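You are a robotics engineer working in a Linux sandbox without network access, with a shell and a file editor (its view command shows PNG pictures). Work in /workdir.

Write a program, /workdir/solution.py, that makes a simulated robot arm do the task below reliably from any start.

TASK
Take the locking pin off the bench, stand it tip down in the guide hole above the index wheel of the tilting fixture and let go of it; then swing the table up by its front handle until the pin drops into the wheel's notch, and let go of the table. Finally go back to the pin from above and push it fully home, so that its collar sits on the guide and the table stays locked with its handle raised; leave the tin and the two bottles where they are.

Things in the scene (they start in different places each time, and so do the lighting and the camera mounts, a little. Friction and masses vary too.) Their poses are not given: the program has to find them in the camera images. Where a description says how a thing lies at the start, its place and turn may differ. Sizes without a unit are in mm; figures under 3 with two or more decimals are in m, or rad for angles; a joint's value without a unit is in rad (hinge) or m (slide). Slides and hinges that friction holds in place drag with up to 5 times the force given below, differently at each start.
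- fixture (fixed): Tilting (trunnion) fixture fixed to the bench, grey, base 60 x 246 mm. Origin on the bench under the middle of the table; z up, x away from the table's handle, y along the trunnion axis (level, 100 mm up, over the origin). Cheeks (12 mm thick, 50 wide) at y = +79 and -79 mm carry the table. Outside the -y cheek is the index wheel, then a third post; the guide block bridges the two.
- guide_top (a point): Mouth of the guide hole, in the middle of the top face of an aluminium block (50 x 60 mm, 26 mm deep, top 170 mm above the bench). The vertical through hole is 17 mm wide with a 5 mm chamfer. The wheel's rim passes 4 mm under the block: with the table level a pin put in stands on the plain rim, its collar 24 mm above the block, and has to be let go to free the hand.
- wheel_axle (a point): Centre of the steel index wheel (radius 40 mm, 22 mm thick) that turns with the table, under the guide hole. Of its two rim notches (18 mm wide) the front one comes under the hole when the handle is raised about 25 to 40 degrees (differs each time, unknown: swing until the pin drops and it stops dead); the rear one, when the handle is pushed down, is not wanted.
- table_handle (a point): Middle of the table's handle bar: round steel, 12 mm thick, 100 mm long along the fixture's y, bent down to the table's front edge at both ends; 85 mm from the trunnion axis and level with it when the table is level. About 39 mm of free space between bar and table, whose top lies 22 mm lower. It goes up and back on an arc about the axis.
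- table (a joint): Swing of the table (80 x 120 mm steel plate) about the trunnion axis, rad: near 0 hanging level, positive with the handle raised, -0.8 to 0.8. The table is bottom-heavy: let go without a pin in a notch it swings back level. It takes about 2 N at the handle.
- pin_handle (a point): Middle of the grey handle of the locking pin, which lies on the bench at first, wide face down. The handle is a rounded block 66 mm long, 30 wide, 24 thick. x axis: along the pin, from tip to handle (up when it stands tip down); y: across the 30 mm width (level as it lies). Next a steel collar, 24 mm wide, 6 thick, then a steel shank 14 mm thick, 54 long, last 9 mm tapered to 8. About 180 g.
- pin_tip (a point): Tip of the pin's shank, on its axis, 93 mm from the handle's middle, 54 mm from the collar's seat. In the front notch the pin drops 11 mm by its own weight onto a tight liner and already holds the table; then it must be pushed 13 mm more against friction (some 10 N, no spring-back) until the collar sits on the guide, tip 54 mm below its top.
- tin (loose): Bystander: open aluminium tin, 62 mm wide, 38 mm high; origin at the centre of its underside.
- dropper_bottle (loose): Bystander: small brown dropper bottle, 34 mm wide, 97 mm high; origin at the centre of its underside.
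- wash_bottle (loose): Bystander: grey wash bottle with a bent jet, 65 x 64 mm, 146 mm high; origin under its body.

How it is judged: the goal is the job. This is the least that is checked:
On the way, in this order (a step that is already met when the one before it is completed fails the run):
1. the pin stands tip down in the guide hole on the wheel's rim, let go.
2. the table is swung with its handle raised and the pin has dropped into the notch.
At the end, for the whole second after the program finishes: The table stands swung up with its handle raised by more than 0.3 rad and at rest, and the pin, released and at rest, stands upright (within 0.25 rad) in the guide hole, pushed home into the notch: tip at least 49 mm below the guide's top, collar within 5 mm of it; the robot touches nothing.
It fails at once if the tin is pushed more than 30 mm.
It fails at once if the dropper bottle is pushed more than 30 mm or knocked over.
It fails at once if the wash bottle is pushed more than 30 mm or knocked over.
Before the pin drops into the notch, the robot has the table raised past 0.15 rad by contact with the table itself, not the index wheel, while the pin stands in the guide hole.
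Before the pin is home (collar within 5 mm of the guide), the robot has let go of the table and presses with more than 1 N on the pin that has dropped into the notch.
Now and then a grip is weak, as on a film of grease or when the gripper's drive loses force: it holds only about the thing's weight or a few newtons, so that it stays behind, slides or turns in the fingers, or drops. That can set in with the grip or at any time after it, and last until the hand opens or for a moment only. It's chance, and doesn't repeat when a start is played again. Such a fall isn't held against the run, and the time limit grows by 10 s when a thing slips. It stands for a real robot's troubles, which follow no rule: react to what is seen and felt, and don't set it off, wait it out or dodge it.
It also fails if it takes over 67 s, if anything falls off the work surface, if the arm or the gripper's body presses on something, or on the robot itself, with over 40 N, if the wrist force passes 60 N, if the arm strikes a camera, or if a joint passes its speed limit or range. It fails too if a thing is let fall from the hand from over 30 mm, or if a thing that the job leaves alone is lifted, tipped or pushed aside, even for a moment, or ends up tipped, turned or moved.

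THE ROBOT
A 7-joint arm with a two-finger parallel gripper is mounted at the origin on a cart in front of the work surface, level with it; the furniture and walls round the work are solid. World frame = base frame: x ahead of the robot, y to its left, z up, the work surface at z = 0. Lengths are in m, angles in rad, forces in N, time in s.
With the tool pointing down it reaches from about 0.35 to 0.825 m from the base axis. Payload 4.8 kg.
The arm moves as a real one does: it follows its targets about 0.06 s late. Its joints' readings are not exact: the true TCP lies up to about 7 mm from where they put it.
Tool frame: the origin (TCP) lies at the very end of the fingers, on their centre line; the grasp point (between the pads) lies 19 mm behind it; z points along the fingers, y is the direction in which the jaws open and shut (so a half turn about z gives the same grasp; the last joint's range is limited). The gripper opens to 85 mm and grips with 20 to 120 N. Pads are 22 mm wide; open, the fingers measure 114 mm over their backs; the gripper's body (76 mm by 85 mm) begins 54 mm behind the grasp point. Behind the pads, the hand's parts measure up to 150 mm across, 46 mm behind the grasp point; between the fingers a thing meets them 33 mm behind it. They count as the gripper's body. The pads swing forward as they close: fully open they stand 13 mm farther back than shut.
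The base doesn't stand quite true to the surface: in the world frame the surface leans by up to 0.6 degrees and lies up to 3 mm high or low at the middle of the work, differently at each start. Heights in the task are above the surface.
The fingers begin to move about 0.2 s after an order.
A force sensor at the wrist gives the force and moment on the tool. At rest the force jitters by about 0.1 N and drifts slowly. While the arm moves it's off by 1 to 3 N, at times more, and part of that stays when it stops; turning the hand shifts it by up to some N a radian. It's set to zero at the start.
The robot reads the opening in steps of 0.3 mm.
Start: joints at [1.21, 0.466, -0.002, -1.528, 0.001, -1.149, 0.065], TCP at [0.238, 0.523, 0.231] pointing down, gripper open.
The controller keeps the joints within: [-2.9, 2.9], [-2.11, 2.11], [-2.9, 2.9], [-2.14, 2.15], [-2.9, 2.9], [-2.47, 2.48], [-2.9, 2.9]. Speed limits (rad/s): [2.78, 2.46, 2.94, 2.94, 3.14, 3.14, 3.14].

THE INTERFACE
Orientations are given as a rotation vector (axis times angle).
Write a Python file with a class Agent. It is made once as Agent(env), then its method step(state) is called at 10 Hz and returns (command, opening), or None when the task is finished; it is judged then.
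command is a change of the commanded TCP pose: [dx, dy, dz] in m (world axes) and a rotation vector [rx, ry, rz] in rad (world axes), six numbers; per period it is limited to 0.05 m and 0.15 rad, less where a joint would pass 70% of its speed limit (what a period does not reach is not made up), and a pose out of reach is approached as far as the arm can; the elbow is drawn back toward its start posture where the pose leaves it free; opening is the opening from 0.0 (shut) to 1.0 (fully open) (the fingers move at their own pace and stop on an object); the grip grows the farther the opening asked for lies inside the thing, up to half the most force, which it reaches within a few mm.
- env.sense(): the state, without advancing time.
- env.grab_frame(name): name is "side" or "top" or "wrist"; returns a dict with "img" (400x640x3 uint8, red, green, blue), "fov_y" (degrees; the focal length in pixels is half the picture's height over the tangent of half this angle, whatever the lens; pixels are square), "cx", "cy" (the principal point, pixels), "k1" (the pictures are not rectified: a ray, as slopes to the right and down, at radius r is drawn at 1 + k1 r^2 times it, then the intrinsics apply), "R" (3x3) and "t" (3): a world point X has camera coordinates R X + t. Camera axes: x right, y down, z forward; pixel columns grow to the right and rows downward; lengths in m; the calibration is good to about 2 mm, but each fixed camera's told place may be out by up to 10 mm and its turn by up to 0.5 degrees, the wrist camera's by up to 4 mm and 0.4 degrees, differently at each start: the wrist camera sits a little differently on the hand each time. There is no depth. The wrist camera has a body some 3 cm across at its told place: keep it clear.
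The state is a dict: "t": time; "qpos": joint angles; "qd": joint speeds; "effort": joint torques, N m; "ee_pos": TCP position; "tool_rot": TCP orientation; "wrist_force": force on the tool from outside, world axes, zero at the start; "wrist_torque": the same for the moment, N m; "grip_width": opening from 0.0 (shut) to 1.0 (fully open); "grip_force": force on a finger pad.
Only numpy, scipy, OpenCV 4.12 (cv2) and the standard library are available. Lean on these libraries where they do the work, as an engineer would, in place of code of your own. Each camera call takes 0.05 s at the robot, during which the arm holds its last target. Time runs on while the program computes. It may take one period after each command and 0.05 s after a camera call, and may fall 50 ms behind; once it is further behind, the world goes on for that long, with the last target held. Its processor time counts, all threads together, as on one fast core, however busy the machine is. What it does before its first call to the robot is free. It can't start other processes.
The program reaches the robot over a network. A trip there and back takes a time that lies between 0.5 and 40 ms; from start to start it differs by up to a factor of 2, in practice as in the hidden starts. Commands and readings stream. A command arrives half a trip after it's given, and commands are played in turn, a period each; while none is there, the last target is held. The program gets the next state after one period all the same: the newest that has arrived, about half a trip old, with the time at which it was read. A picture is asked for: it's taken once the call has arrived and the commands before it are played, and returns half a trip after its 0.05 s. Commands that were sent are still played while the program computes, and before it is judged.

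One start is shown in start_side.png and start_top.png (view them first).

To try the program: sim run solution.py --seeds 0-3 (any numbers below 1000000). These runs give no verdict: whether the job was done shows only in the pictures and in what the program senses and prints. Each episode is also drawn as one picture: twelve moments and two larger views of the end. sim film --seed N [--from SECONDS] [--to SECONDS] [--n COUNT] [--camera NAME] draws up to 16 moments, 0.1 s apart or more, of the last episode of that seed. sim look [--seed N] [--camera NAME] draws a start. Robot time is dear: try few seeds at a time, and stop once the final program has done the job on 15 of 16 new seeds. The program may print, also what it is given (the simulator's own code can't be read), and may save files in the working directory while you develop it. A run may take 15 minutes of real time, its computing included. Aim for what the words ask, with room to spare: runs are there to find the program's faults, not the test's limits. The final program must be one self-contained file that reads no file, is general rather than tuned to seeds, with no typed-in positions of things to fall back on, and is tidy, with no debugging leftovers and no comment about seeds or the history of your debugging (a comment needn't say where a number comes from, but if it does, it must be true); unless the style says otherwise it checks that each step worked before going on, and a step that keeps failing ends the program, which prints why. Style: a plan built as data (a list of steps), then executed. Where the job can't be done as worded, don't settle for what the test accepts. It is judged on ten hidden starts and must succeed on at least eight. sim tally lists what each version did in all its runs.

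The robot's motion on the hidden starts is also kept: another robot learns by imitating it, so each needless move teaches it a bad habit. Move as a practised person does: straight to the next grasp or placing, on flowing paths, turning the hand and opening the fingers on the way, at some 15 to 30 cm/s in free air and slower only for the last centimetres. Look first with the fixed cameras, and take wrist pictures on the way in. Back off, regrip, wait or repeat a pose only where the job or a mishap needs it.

View /workdir/start_side.png

View /workdir/start_top.png

```bash
cd /workdir; ls -la; sim --help; sim run --help; nproc; python3 -V; python3 -c "import matplotlib"
```

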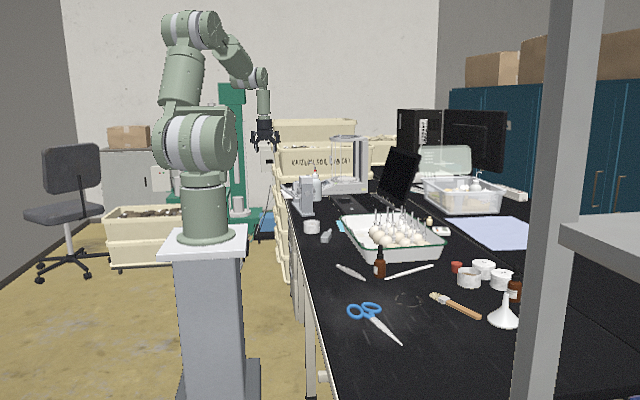

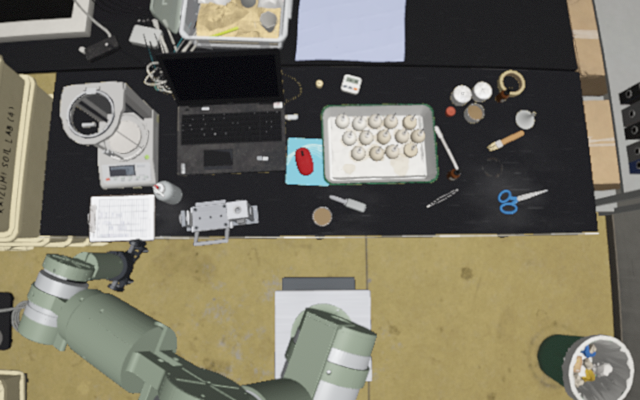

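```text
total 792
drwxr-xr-x  3 agent agent   4096 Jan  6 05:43 .
drwxr-xr-x 23 root  root    4096 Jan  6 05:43 ..
drwxr-xr-x  2 agent agent   4096 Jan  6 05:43 pics
-rw-r--r--  1 agent agent 440012 Jan  1  1970 start_side.png
-rw-r--r--  1 agent agent 353985 Jan  1  1970 start_top.png
usage: sim [-h] {run,look,film,tally} ...

positional arguments:
  {run,look,film,tally}

options:
  -h, --help            show this help message and exit
usage: sim run [-h] [--seeds SEEDS] [--film] program

positional arguments:
  program

options:
  -h, --help     show this help message and exit
  --seeds SEEDS
  --film
4
Python 3.13.15
Traceback (most recent call last):
  File "<string>", line 1, in <module>
    import matplotlib
ModuleNotFoundError: No module named 'matplotlib'
```

```bash
cd /workdir; sim look --help; sim film --help; for s in 1 2 3 4 5 6; do sim look --seed $s --camera top; done; sim look --seed 1 --camera wrist; ls pics; sim tally
```

```text
usage: sim look [-h] [--seed SEED] [--camera CAMERA]

options:
  -h, --help       show this help message and exit
  --seed SEED
  --camera CAMERA
usage: sim film [-h] [--seed SEED] [--from START] [--to STOP] [--n N]
                [--camera CAMERA]

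options:
  -h, --help       show this help message and exit
  --seed SEED
  --from START
  --to STOP
  --n N
  --camera CAMERA
picture: /workdir/pics/look_1.png
picture: /workdir/pics/look_2.png
picture: /workdir/pics/look_3.png
picture: /workdir/pics/look_4.png
picture: /workdir/pics/look_5.png
picture: /workdir/pics/look_6.png
picture: /workdir/pics/look_7.png
look_1.png
look_2.png
look_3.png
look_4.png
look_5.png
look_6.png
look_7.png
no runs yet
```

```bash
cd /workdir; python3 -c "
import cv2,numpy as np
I=[cv2.imread(f'pics/look_{i}.png') for i in range(1,8)]
print([i.shape for i in I])
cv2.imwrite('m.png',np.vstack([np.hstack(I[i:i+2]) for i in (0,2,4)]))"
```

View /workdir/m.png

View /workdir/pics/look_7.png

```text
[(400, 640, 3), (400, 640, 3), (400, 640, 3), (400, 640, 3), (400, 640, 3), (400, 640, 3), (400, 640, 3)]
```

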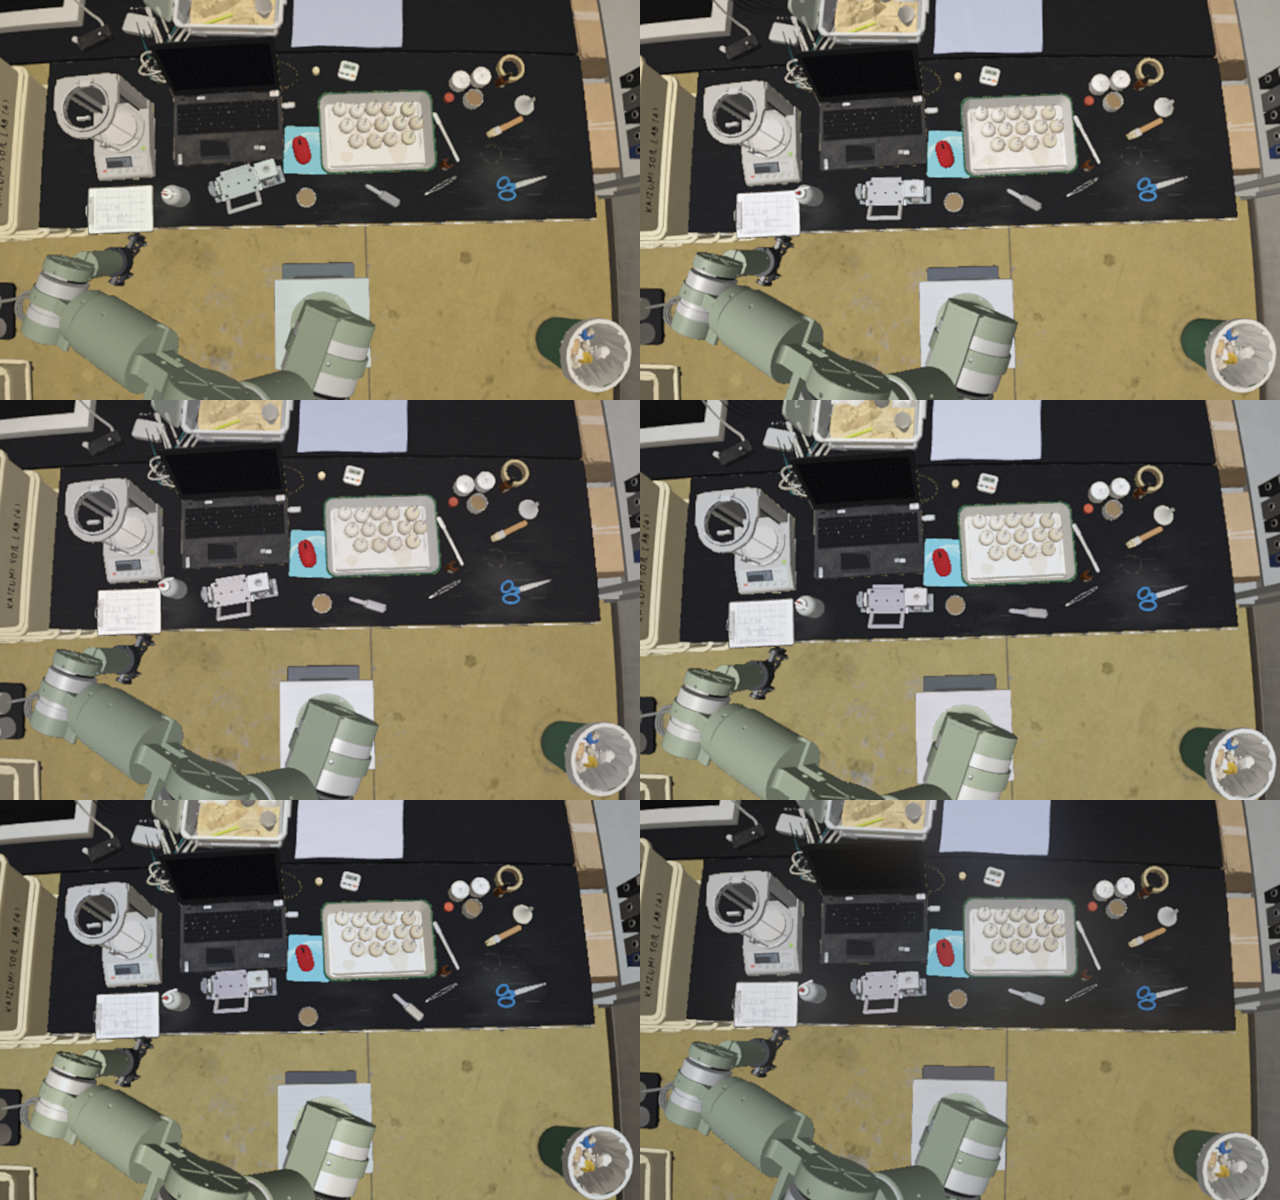

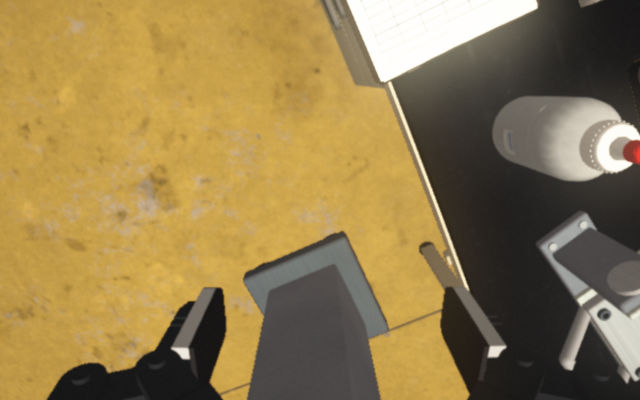

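```bash
cd /workdir; mkdir -p data; cat > grab.py <<'E'
import numpy as np,pickle,time,os
class Agent:
    def __init__(s,env): s.env=env
    def step(s,st):
        d={n:s.env.grab_frame(n) for n in('top','side','wrist')}
        d['st']=st
        pickle.dump(d,open('data/start_%d.pkl'%time.time_ns(),'wb'))
        np.set_printoptions(precision=4,suppress=True)
        print(st)
        for n in('top','side','wrist'):
            f=d[n];print(n,{k:v for k,v in f.items() if k!='img'},-np.array(f['R']).T@f['t'])
        return None
E
sim run grab.py --seeds 0-1; ls data pics
```

```text
seed 0: ran (1.46 s)
  peaks (forces smoothed over 0.04 s; joint_speed as a share of its limit): {'wrist_N': 0.04, 'joint_speed': 0.0}
  printed:
    {'t': 0.0, 'qpos': array([ 1.2104,  0.4662, -0.0015, -1.5282,  0.0009, -1.1487,  0.0646]), 'qd': array([-0.0017, -0.0007, -0.0013, -0.0001,  0.0007,  0.0028,  0.0001]), 'effort': array([ -0.0863, -96.9049,  -4.6533,  27.3161,  -1.2379,   0.0137,
             0.032 ]), 'ee_pos': array([0.2378, 0.523 , 0.2306]), 'tool_rot': array([ 2.6407,  1.7003, -0.002 ]), 'wrist_force': array([0., 0., 0.]), 'wrist_torque': array([-0.0037, -0.0024, -0.0056]), 'grip_force': 0.0, 'grip_width': 1.0012177985948476}
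    top {'fov_y': 51.16887597925635, 'cx': 313.3361338457762, 'cy': 196.49581855411648, 'k1': -0.09687246317289121, 'R': array([[-0.0002, -1.    , -0.0039],
           [-0.9921,  0.0007, -0.1258],
           [ 0.1258,  0.0038, -0.992 ]]), 't': array([0.0464, 0.459 , 1.3829])} [0.2814 0.0408 1.4298]
    side {'fov_y': 50.56388627288325, 'cx': 322.3611606494424, 'cy': 199.19473196303267, 'k1': -0.037641957889226606, 'R': array([[ 0.9902, -0.137 , -0.0264],
           [-0.0538, -0.1997, -0.9784],
           [ 0.1287,  0.9702, -0.2051]]), 't': array([-0.4162,  0.1522,  1.5843])} [ 0.2164 -1.5637  0.4629]
    wrist {'fov_y': 54.95083484054551, 'cx': 317.15217822799593, 'cy': 206.3687224710985, 'k1': -0.06052143559449194, 'R': array([[ 0.9104, -0.4137, -0.0002],
           [-0.3905, -0.8597,  0.3293],
           [-0.1364, -0.2997, -0.9442]]), 't': array([0.0085, 0.4995, 0.569 ])} [0.2649 0.6035 0.3728]
seed 1: ran (1.46 s)
  peaks (forces smoothed over 0.04 s; joint_speed as a share of its limit): {'wrist_N': 0.05, 'joint_speed': 0.0}
  printed:
    {'t': 0.0, 'qpos': array([ 1.2104,  0.4662, -0.0015, -1.5282,  0.0009, -1.1487,  0.0646]), 'qd': array([-0.0015, -0.0001,  0.0017,  0.0013,  0.0009,  0.0011,  0.0007]), 'effort': array([ -0.6771, -95.9898,  -4.7309,  27.4885,  -1.2281,   0.0558,
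             0.0316]), 'ee_pos': array([0.2378, 0.523 , 0.2306]), 'tool_rot': array([ 2.6407,  1.7003, -0.002 ]), 'wrist_force': array([0., 0., 0.]), 'wrist_torque': array([ 0.0055, -0.0126,  0.0037]), 'grip_force': 0.0, 'grip_width': 1.0012177985948476}
    top {'fov_y': 51.16887597925635, 'cx': 313.3361338457762, 'cy': 196.49581855411648, 'k1': -0.09687246317289121, 'R': array([[-0.0191, -0.9998,  0.0028],
           [-0.9954,  0.0187, -0.0937],
           [ 0.0937, -0.0045, -0.9956]]), 't': array([0.0419, 0.4188, 1.3875])} [0.2877 0.0403 1.4205]
    side {'fov_y': 50.56388627288325, 'cx': 322.3611606494424, 'cy': 199.19473196303267, 'k1': -0.037641957889226606, 'R': array([[ 0.9916, -0.1279, -0.0205],
           [-0.0506, -0.2365, -0.9703],
           [ 0.1192,  0.9632, -0.241 ]]), 't': array([-0.4249,  0.1243,  1.5899])} [ 0.2381 -1.5563  0.4951]
    wrist {'fov_y': 54.95083484054551, 'cx': 317.15217822799593, 'cy': 206.3687224710985, 'k1': -0.06052143559449194, 'R': array([[ 0.9104, -0.4137, -0.0002],
           [-0.3905, -0.8597,  0.3293],
           [-0.1364, -0.2997, -0.9442]]), 't': array([0.0085, 0.4995, 0.569 ])} [0.2649 0.6035 0.3728]
2 run
data:
start_1799216260500593578.pkl
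start_1799216261193574150.pkl

pics:
look_1.png
look_2.png
look_3.png
look_4.png
look_5.png
look_6.png
look_7.png
```

```bash
cd /workdir; cat > ut.py <<'E'
import numpy as np,cv2,pickle,glob
from scipy.spatial.transform import Rotation as Rot
np.set_printoptions(precision=4,suppress=True,linewidth=160)
def foc(f): return 200/np.tan(np.radians(f['fov_y'])/2)
def proj(f,X):
    c=np.asarray(X)@np.array(f['R']).T+f['t'];p=c[...,:2]/c[...,2:]
    return p*(1+f['k1']*(p**2).sum(-1,keepdims=True))*foc(f)+[f['cx'],f['cy']]
def ray(f,uv):
    d=(np.asarray(uv,float)-[f['cx'],f['cy']])/foc(f);p=d
    for _ in range(8):p=d/(1+f['k1']*(p**2).sum(-1,keepdims=True))
    return -f['R'].T@f['t'],np.concatenate([p,np.ones_like(p[...,:1])],-1)@f['R']
def back(f,uv,z):
    o,d=ray(f,uv);return o+d*((z-o[2])/d[...,2:])
def rect(f,z,x0,x1,y0,y1,s):
    X,Y=np.meshgrid(np.arange(x1,x0,-s),np.arange(y1,y0,-s),indexing='ij')
    uv=proj(f,np.stack([X,Y,X*0+z],-1)).astype('f4')
    return cv2.remap(f['img'],uv[...,0],uv[...,1],cv2.INTER_CUBIC)
def save(n,i):cv2.imwrite(n,np.ascontiguousarray(i[...,::-1]))
E
python3 -c "
from ut import *
o=[]
for p in sorted(glob.glob('data/start*')):
    d=pickle.load(open(p,'rb'));o.append(rect(d['top'],0,.25,.7,-.5,.7,.001))
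    Rt=Rot.from_rotvec(d['st']['tool_rot']).as_matrix();f=d['wrist']
    print(Rt.T@(-f['R'].T@f['t']-d['st']['ee_pos']),Rt.T@f['R'].T)
save('m.png',np.vstack(o))"
```

View /workdir/m.png

```text
[ 0.0843 -0.0086 -0.1424] [[ 0.0002 -0.9447 -0.3278]
 [ 1.      0.0002 -0.0001]
 [ 0.0002 -0.3278  0.9447]]
[ 0.0843 -0.0086 -0.1424] [[ 0.0002 -0.9447 -0.3278]
 [ 1.      0.0002 -0.0001]
 [ 0.0002 -0.3278  0.9447]]
```

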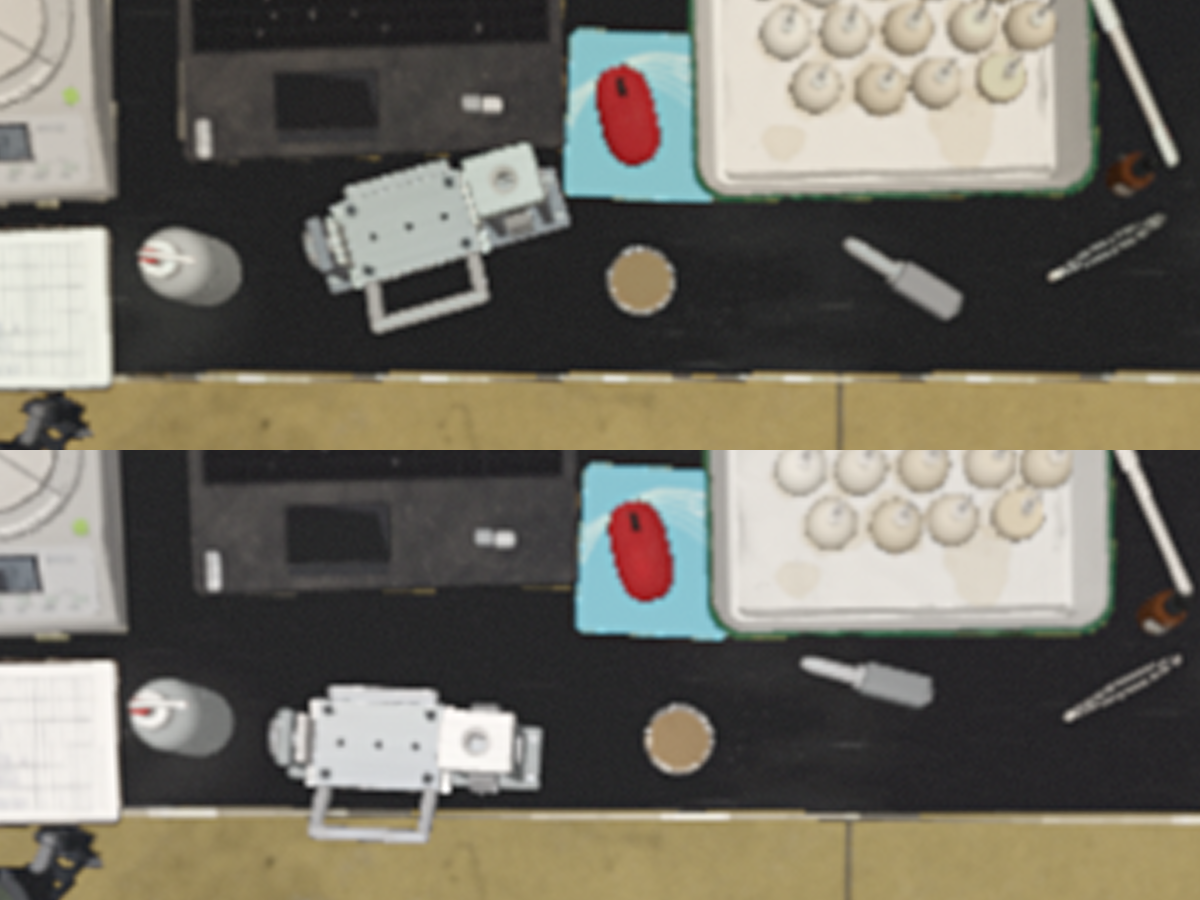

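```bash
cd /workdir; cat > survey.py <<'E'
import numpy as np,pickle,time,os
from scipy.spatial.transform import Rotation as Rot
def ori(yaw,tilt):
    R0=np.array([[0,1,0],[1,0,0],[0,0,-1.]])
    return Rot.from_euler('z',yaw,degrees=True)*Rot.from_euler('x',tilt,degrees=True)*Rot.from_matrix(R0)
W=[((.36,.36,.25),-15,0,1),((.42,.30,.22),0,0,1),((.44,.20,.22),10,0,1),((.44,.12,.22),10,0,.6),((.44,.24,.25),10,-55,.6),((.44,.25,.21),10,-30,.35),((.36,.28,.22),-60,0,.35),((.36,.25,.20),-75,30,0),((.42,-.1,.2),-20,15,.6),((.41,-.24,.1),-35,30,.6)]
class Agent:
    def __init__(s,env): s.env=env;s.g=s.run();s.log=[];s.fr=[]
    def run(s):
        p=s.st['ee_pos'].copy();R=Rot.from_rotvec(s.st['tool_rot'])
        for q,y,t,o in W:
            d=np.array(q)-p;r=(ori(y,t)*R.inv()).as_rotvec()
            n=int(max(np.linalg.norm(d)/.02,np.linalg.norm(r)/.07,5))
            u=np.diff((1-np.cos(np.linspace(0,np.pi,n+1)))/2)
            for i,k in enumerate(u):
                yield np.r_[d,r]*k,o
                if i==n//2: s.fr.append(('mv',s.env.grab_frame('wrist'),s.env.sense()))
            for i in range(5):yield np.zeros(6),o
            p=np.array(q);R=ori(y,t)
            s.fr.append(('st',s.env.grab_frame('wrist'),s.env.sense(),s.env.grab_frame('side'),s.env.grab_frame('top')))
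            print(s.st['t'],s.st['ee_pos']-p,s.st['qpos'],s.st['wrist_force'])
    def step(s,st):
        np.set_printoptions(precision=4,suppress=True,linewidth=200)
        s.st=st;s.log.append(st)
        r=next(s.g,None)
        if r is None:pickle.dump((s.log,s.fr),open('data/survey.pkl','wb'))
        return r
E
sim run survey.py --seeds 1; python3 -c "
from ut import *
l,fr=pickle.load(open('data/survey.pkl','rb'))
I=[f[1]['img'] for f in fr if f[0]=='st']
save('m.png',np.vstack([np.hstack(I[i:i+2]) for i in (0,2,4)]))
save('m2.png',np.vstack([np.hstack(I[i:i+2]) for i in (6,8)]+[np.hstack([fr[0][1]['img'],fr[16][1]['img']])]))
print([round(s['t'],3) for s in l[:40]])"
```

View /workdir/m.png

View /workdir/m2.png

```text
seed 1: ran (17.91 s)
  peaks (forces smoothed over 0.04 s; joint_speed as a share of its limit): {'wrist_N': 3.25, 'joint_speed': 0.73}
  printed:
    1.55 [0.0008 0.0002 0.0016] [ 0.9201  0.3379 -0.08   -1.6699  0.0294 -1.1318 -0.4761] [0.4934 0.4531 0.1912]
    2.7667 [-0.     -0.0004 -0.    ] [ 0.7404  0.38   -0.0651 -1.6957  0.0301 -1.0679 -0.9027] [0.7244 1.1016 0.0401]
    3.975 [-0.0002  0.0006  0.0012] [ 0.5806  0.323  -0.0949 -1.7775  0.0363 -1.0415 -1.2743] [ 0.9493  1.7727 -0.2299]
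    5.1833 [ 0.0005 -0.0002  0.0004] [ 0.4687  0.288  -0.1473 -1.8335  0.0503 -1.0237 -1.4428] [1.1477 1.6942 0.3779]
    7.2 [0.0015 0.0005 0.0047] [ 1.0595  0.7995 -0.1274 -1.4295 -0.5486 -1.649  -0.6351] [0.3001 4.096  0.1147]
    8.5083 [ 0.0004  0.0007 -0.0004] [ 0.9501  0.6083 -0.1243 -1.5752 -0.3453 -1.3144 -0.7614] [0.8829 2.7527 0.4667]
    11.0167 [-0.0004  0.0008 -0.0001] [ 0.9658  0.328  -0.2725 -1.7999  0.1028 -1.0274  0.1314] [-1.7576 -0.6639  0.0069]
    12.5333 [-0.0044  0.0057 -0.0002] [ 1.7826  0.4344 -0.9688 -2.1446  0.2898 -0.3637  0.398 ] [-3.4304 -0.8446 -0.8651]
    14.9417 [-0.0038  0.0158 -0.0028] [ 0.0836  0.3592 -0.4554 -1.8518  0.4269 -0.9993 -1.8016] [-0.2257 -0.365  -0.3987]
    16.45 [-0.0012  0.0137 -0.001 ] [-0.6578  0.5793 -0.1911 -1.8303  0.6996 -0.9628 -2.2542] [-0.6845 -1.0458 -0.6856]
seed 1 drawn, picture: /workdir/pics/film_3_1.png
1 run
[0.0, 0.1, 0.2, 0.3, 0.4, 0.5, 0.6, 0.75, 0.85, 0.95, 1.05, 1.15, 1.25, 1.35, 1.45, 1.55, 1.808, 1.908, 2.008, 2.167, 2.267, 2.367, 2.467, 2.567, 2.667, 2.767, 3.025, 3.125, 3.225, 3.375, 3.475, 3.575, 3.675, 3.775, 3.875, 3.975, 4.233, 4.333, 4.433, 4.583]
```

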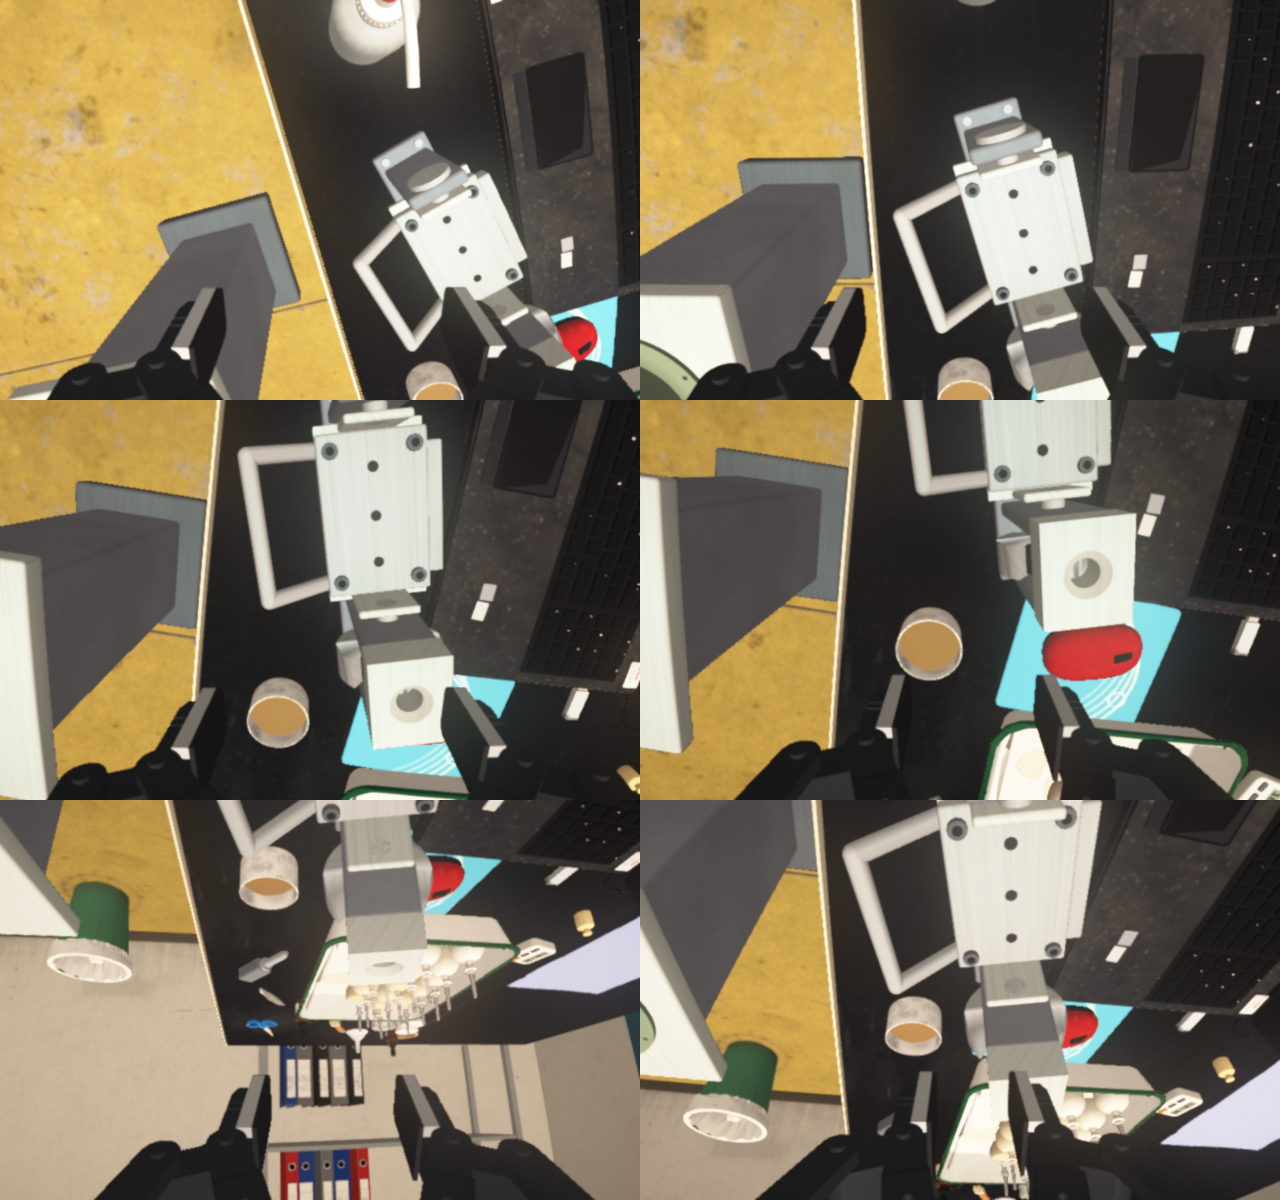

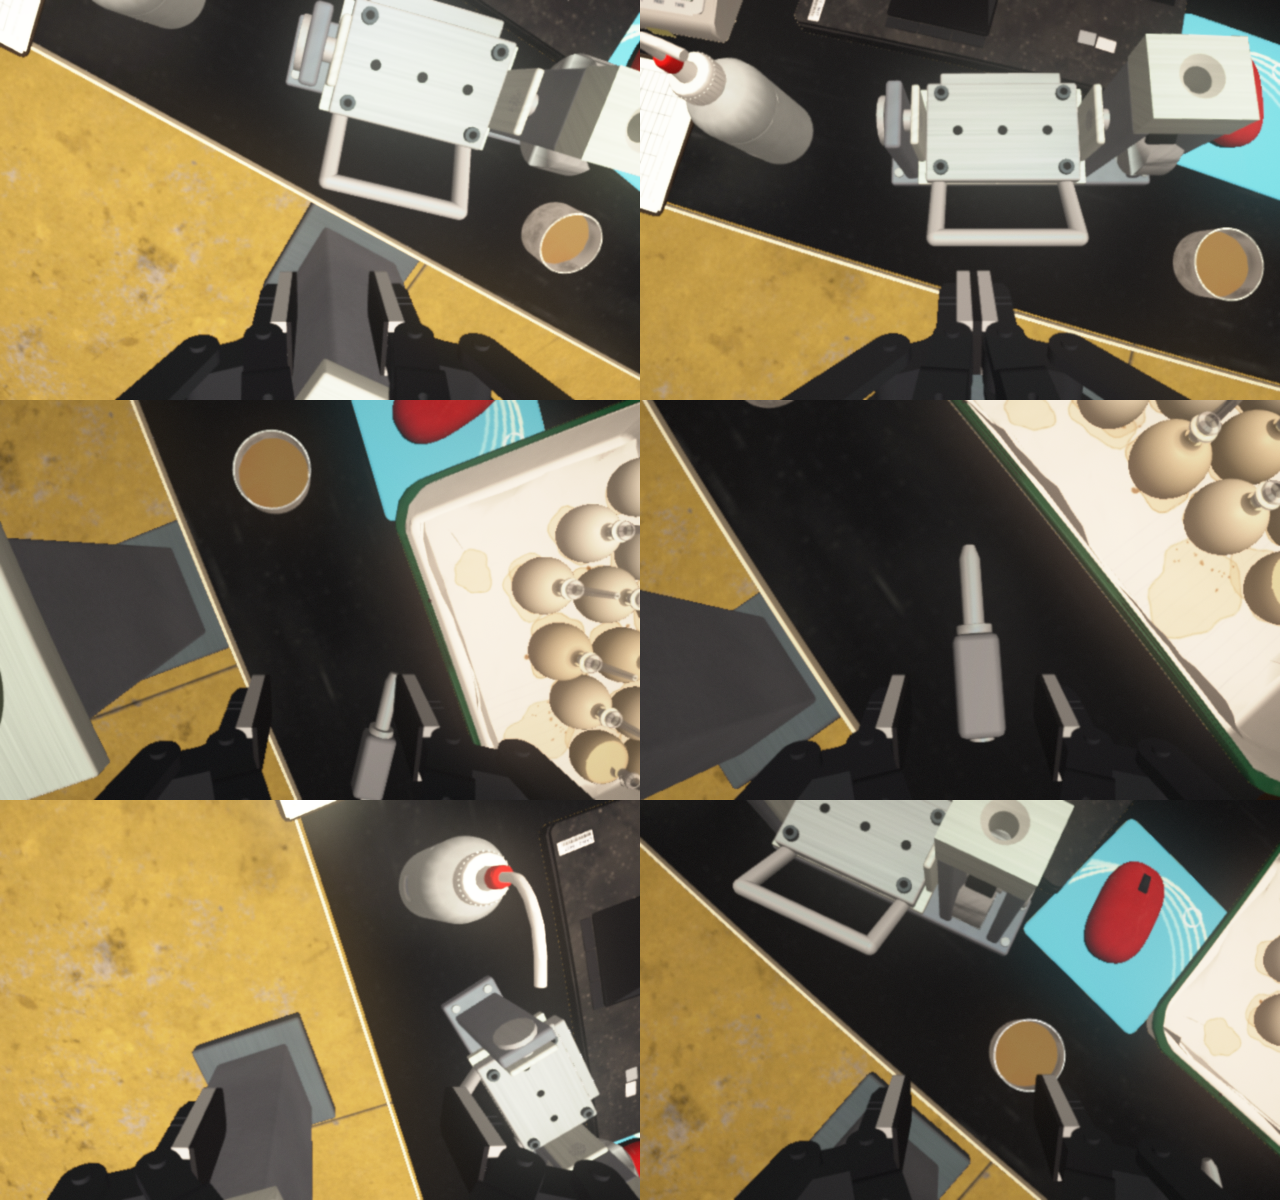

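```bash
cd /workdir; cat > fk.py <<'E'
from ut import *
from scipy.optimize import least_squares
l,fr=pickle.load(open('data/survey.pkl','rb'))
Q=np.array([s['qpos'] for s in l]);P=np.array([s['ee_pos'] for s in l]);RR=Rot.from_rotvec([s['tool_rot'] for s in l])
import itertools
best=[]
for sg in itertools.product([1,-1],repeat=3):
    S=[1,1,sg[0],-1,sg[1],-1,sg[2]]
    R=Rot.identity(len(Q));Rs=[]
    for i,a in enumerate('zyzyzyz'):
        R=R*Rot.from_euler(a,(S[i]*Q[:,i])[:,None]);Rs.append(R.as_matrix())
    E=R.inv()*RR;m=E.mean();e=(m.inv()*E).magnitude().max()
    best.append((e,S,m.as_rotvec(),Rs))
e,S,m,Rs=min(best,key=lambda b:b[0]);print(e,S,m)
for cols in ([(0,2),(1,2),(3,2),(5,2)],[(0,2),(1,2),(3,2),(5,2),(2,0),(3,0)],[(0,2),(1,2),(3,2),(5,2),(2,0),(3,0),(0,0),(0,1),(2,1),(4,0),(4,1)]):
    A=np.stack([Rs[i][:,:,j].ravel() for i,j in cols],1);x=np.linalg.lstsq(A,P.ravel())[0];print(x,abs(A@x-P.ravel()).max())
for f in fr:
    s=f[2];Rt=Rot.from_rotvec(s['tool_rot']).as_matrix();print(f[0],Rt.T@(-f[1]['R'].T@f[1]['t']-s['ee_pos']),s['grip_width'])
F=[f[1] for f in fr if f[0]=='st']
def tri(obs):
    r=least_squares(lambda X:np.concatenate([proj(F[i],X)-uv for i,uv in obs]),[.45,.3,.1]);return r.x,abs(r.fun).max()
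def dark(i,uv,r=8):
    g=F[i]['img'].mean(2);uv=np.array(uv,float)
    for _ in range(4):
        Y,X=np.mgrid[:400,:640];m=np.hypot(X-uv[0],Y-uv[1])<r;w=np.clip(g[m].max()*.85-g[m],0,30);uv=np.array([X[m]@w,Y[m]@w])/w.sum()
    return i,uv
pts={'h+':[(1,(373,194)),(2,(373,66)),(5,(371,43)),(6,(376,65)),(7,(318,130))],
'h0':[(1,(383,233)),(2,(376,116)),(5,(371,95)),(6,(422,77)),(7,(362,130))],
'h-':[(1,(393,270)),(2,(379,162)),(5,(371,138)),(6,(468,90)),(7,(407,130))],
's-+':[(1,(332,190)),(2,(329,51)),(5,(317,30)),(6,(348,102)),(7,(298,166))],
's++':[(1,(408,168)),(2,(415,42)),(5,(426,28)),(6,(370,15)),(7,(301,92))],
's--':[(1,(362,293)),(2,(342,183)),(5,(331,158)),(6,(472,134)),(7,(427,166))],
's+-':[(1,(432,275)),(2,(419,174)),(5,(414,150)),(6,(500,51)),(7,(425,92))]}
X={}
for k,o in pts.items():
    X[k],e=tri([dark(i,uv,9 if k[0]=='h' else 11) for i,uv in o]);print(k,X[k],e)
ey=X['h+']-X['h-']+X['s++']-X['s+-']+X['s-+']-X['s--'];print(ey);ey[2]=0;ey/=np.linalg.norm(ey);B=np.array([np.cross(ey,[0,0,1]),ey,[0,0,1]]);O=X['h0']-[0,0,.078]
for k,o in {'g':[(2,(410,301)),(3,(447,174)),(7,(563,76))],'c1':[(2,(365,262)),(3,(400,118)),(7,(510,118))],'c2':[(2,(453,256)),(3,(495,114)),(7,(504,34))],'c3':[(2,(372,347)),(3,(404,231)),(7,(620,119))],'b+':[(1,(260,214)),(2,(247,55)),(6,(328,180)),(7,(296,237))],'b-':[(1,(304,326)),(2,(270,201)),(6,(460,211)),(7,(440,237))]}.items():
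    X[k],e=tri(o);print(k,e)
for k in X:print(k,B@(X[k]-O)*1000)
print(O,B)
pickle.dump((O,B),open('data/OB.pkl','wb'))
E
python3 fk.py; sed -i '/print/d;/for n in(.top.,.side.,.wrist.):$/d' grab.py; sim run grab.py --seeds 2-23 | tail -1
python3 -c "
from ut import *
o=[rect(pickle.load(open(p,'rb'))['top'],0,.28,.62,-.5,.62,.002)[:169,:559] for p in sorted(glob.glob('data/start*'))]
save('m.png',np.vstack([np.hstack(o[i:i+3]) for i in range(0,24,3)]))"
```

View /workdir/m.png

```text
1.4828380691611504e-15 [1, 1, 1, -1, 1, -1, 1] [-0.      0.      3.1416]
[0.4414 0.3245 0.4305 0.3024] 0.07529333191847376
[ 0.5654  0.5358  0.5867  0.3717 -0.083   0.2398] 0.04658566070122816
[ 0.3471  0.4634  0.4012  0.3656 -0.     -0.     -0.      0.1096 -0.0833 -0.     -0.0638] 7.771561172376096e-16
mv [ 0.0933 -0.0207 -0.1403] 1.0012177985948476
st [ 0.0843 -0.0086 -0.1424] 1.0012177985948476
mv [ 0.0947 -0.0173 -0.148 ] 1.0012177985948476
st [ 0.0841 -0.0085 -0.1424] 1.0012177985948476
mv [ 0.101  -0.0082 -0.1419] 1.0012177985948476
st [ 0.0844 -0.0086 -0.1424] 1.0012177985948476
mv [ 0.097  -0.0064 -0.1427] 0.7763934426229508
st [ 0.0838 -0.0086 -0.1424] 0.5995316159250584
mv [ 0.0675 -0.0102 -0.1426] 0.5995316159250584
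st [ 0.0844 -0.0087 -0.1422] 0.5995316159250584
mv [ 0.0909 -0.0092 -0.1387] 0.3507259953161592
st [ 0.0843 -0.0084 -0.1426] 0.3507259953161592
mv [ 0.0878 -0.0118 -0.14  ] 0.3507259953161592
st [ 0.0843 -0.0088 -0.1419] 0.3507259953161592
mv [ 0.0935 -0.0138 -0.138 ] 0.0
st [ 0.0841 -0.0091 -0.1422] 0.0
mv [ 0.0904 -0.0205 -0.1394] 0.5995316159250584
st [ 0.0846 -0.0082 -0.1427] 0.5995316159250584
mv [ 0.1034 -0.014  -0.1469] 0.5995316159250584
st [ 0.0851 -0.0081 -0.143 ] 0.5995316159250584
h+ [0.4541 0.2962 0.0801] 3.128749199560673
h0 [0.4637 0.2634 0.0801] 2.919925838159429
h- [0.4733 0.2305 0.08  ] 2.839859796272208
s-+ [0.4224 0.3002 0.0826] 3.0138258901389463
s++ [0.4783 0.3166 0.0847] 3.720734238015268
s-- [0.4483 0.2109 0.0861] 3.310335894644197
s+- [0.5043 0.2274 0.0851] 3.6594035057225938
[-0.0711  0.2442 -0.0038]
g 2.999336130253525
c1 2.0067249071258146
c2 3.1224710735577332
c3 2.3319087083293653
b+ 1.8688422121624626
b- 2.17595624175226
h+ [-0.007  34.1878 78.0157]
h0 [ 0.  0. 78.]
h- [  0.089  -34.2635  77.907 ]
s-+ [-29.3288  46.8412  80.5389]
s++ [28.9702 46.9842 82.6834]
s-- [-29.4328 -46.1191  84.0743]
s+- [ 28.9782 -45.9262  83.0422]
g [   1.7695 -102.9819  165.3892]
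c1 [-23.0427 -71.0688 167.8407]
c2 [ 27.4959 -74.6252 163.1992]
c3 [ -22.7592 -131.9237  167.4758]
b+ [-83.0746  48.6602  97.4343]
b- [-82.0418 -50.4745  99.6326]
[0.4637 0.2634 0.0021] [[ 0.9601  0.2797 -0.    ]
 [-0.2797  0.9601  0.    ]
 [ 0.      0.      1.    ]]
22 run
```

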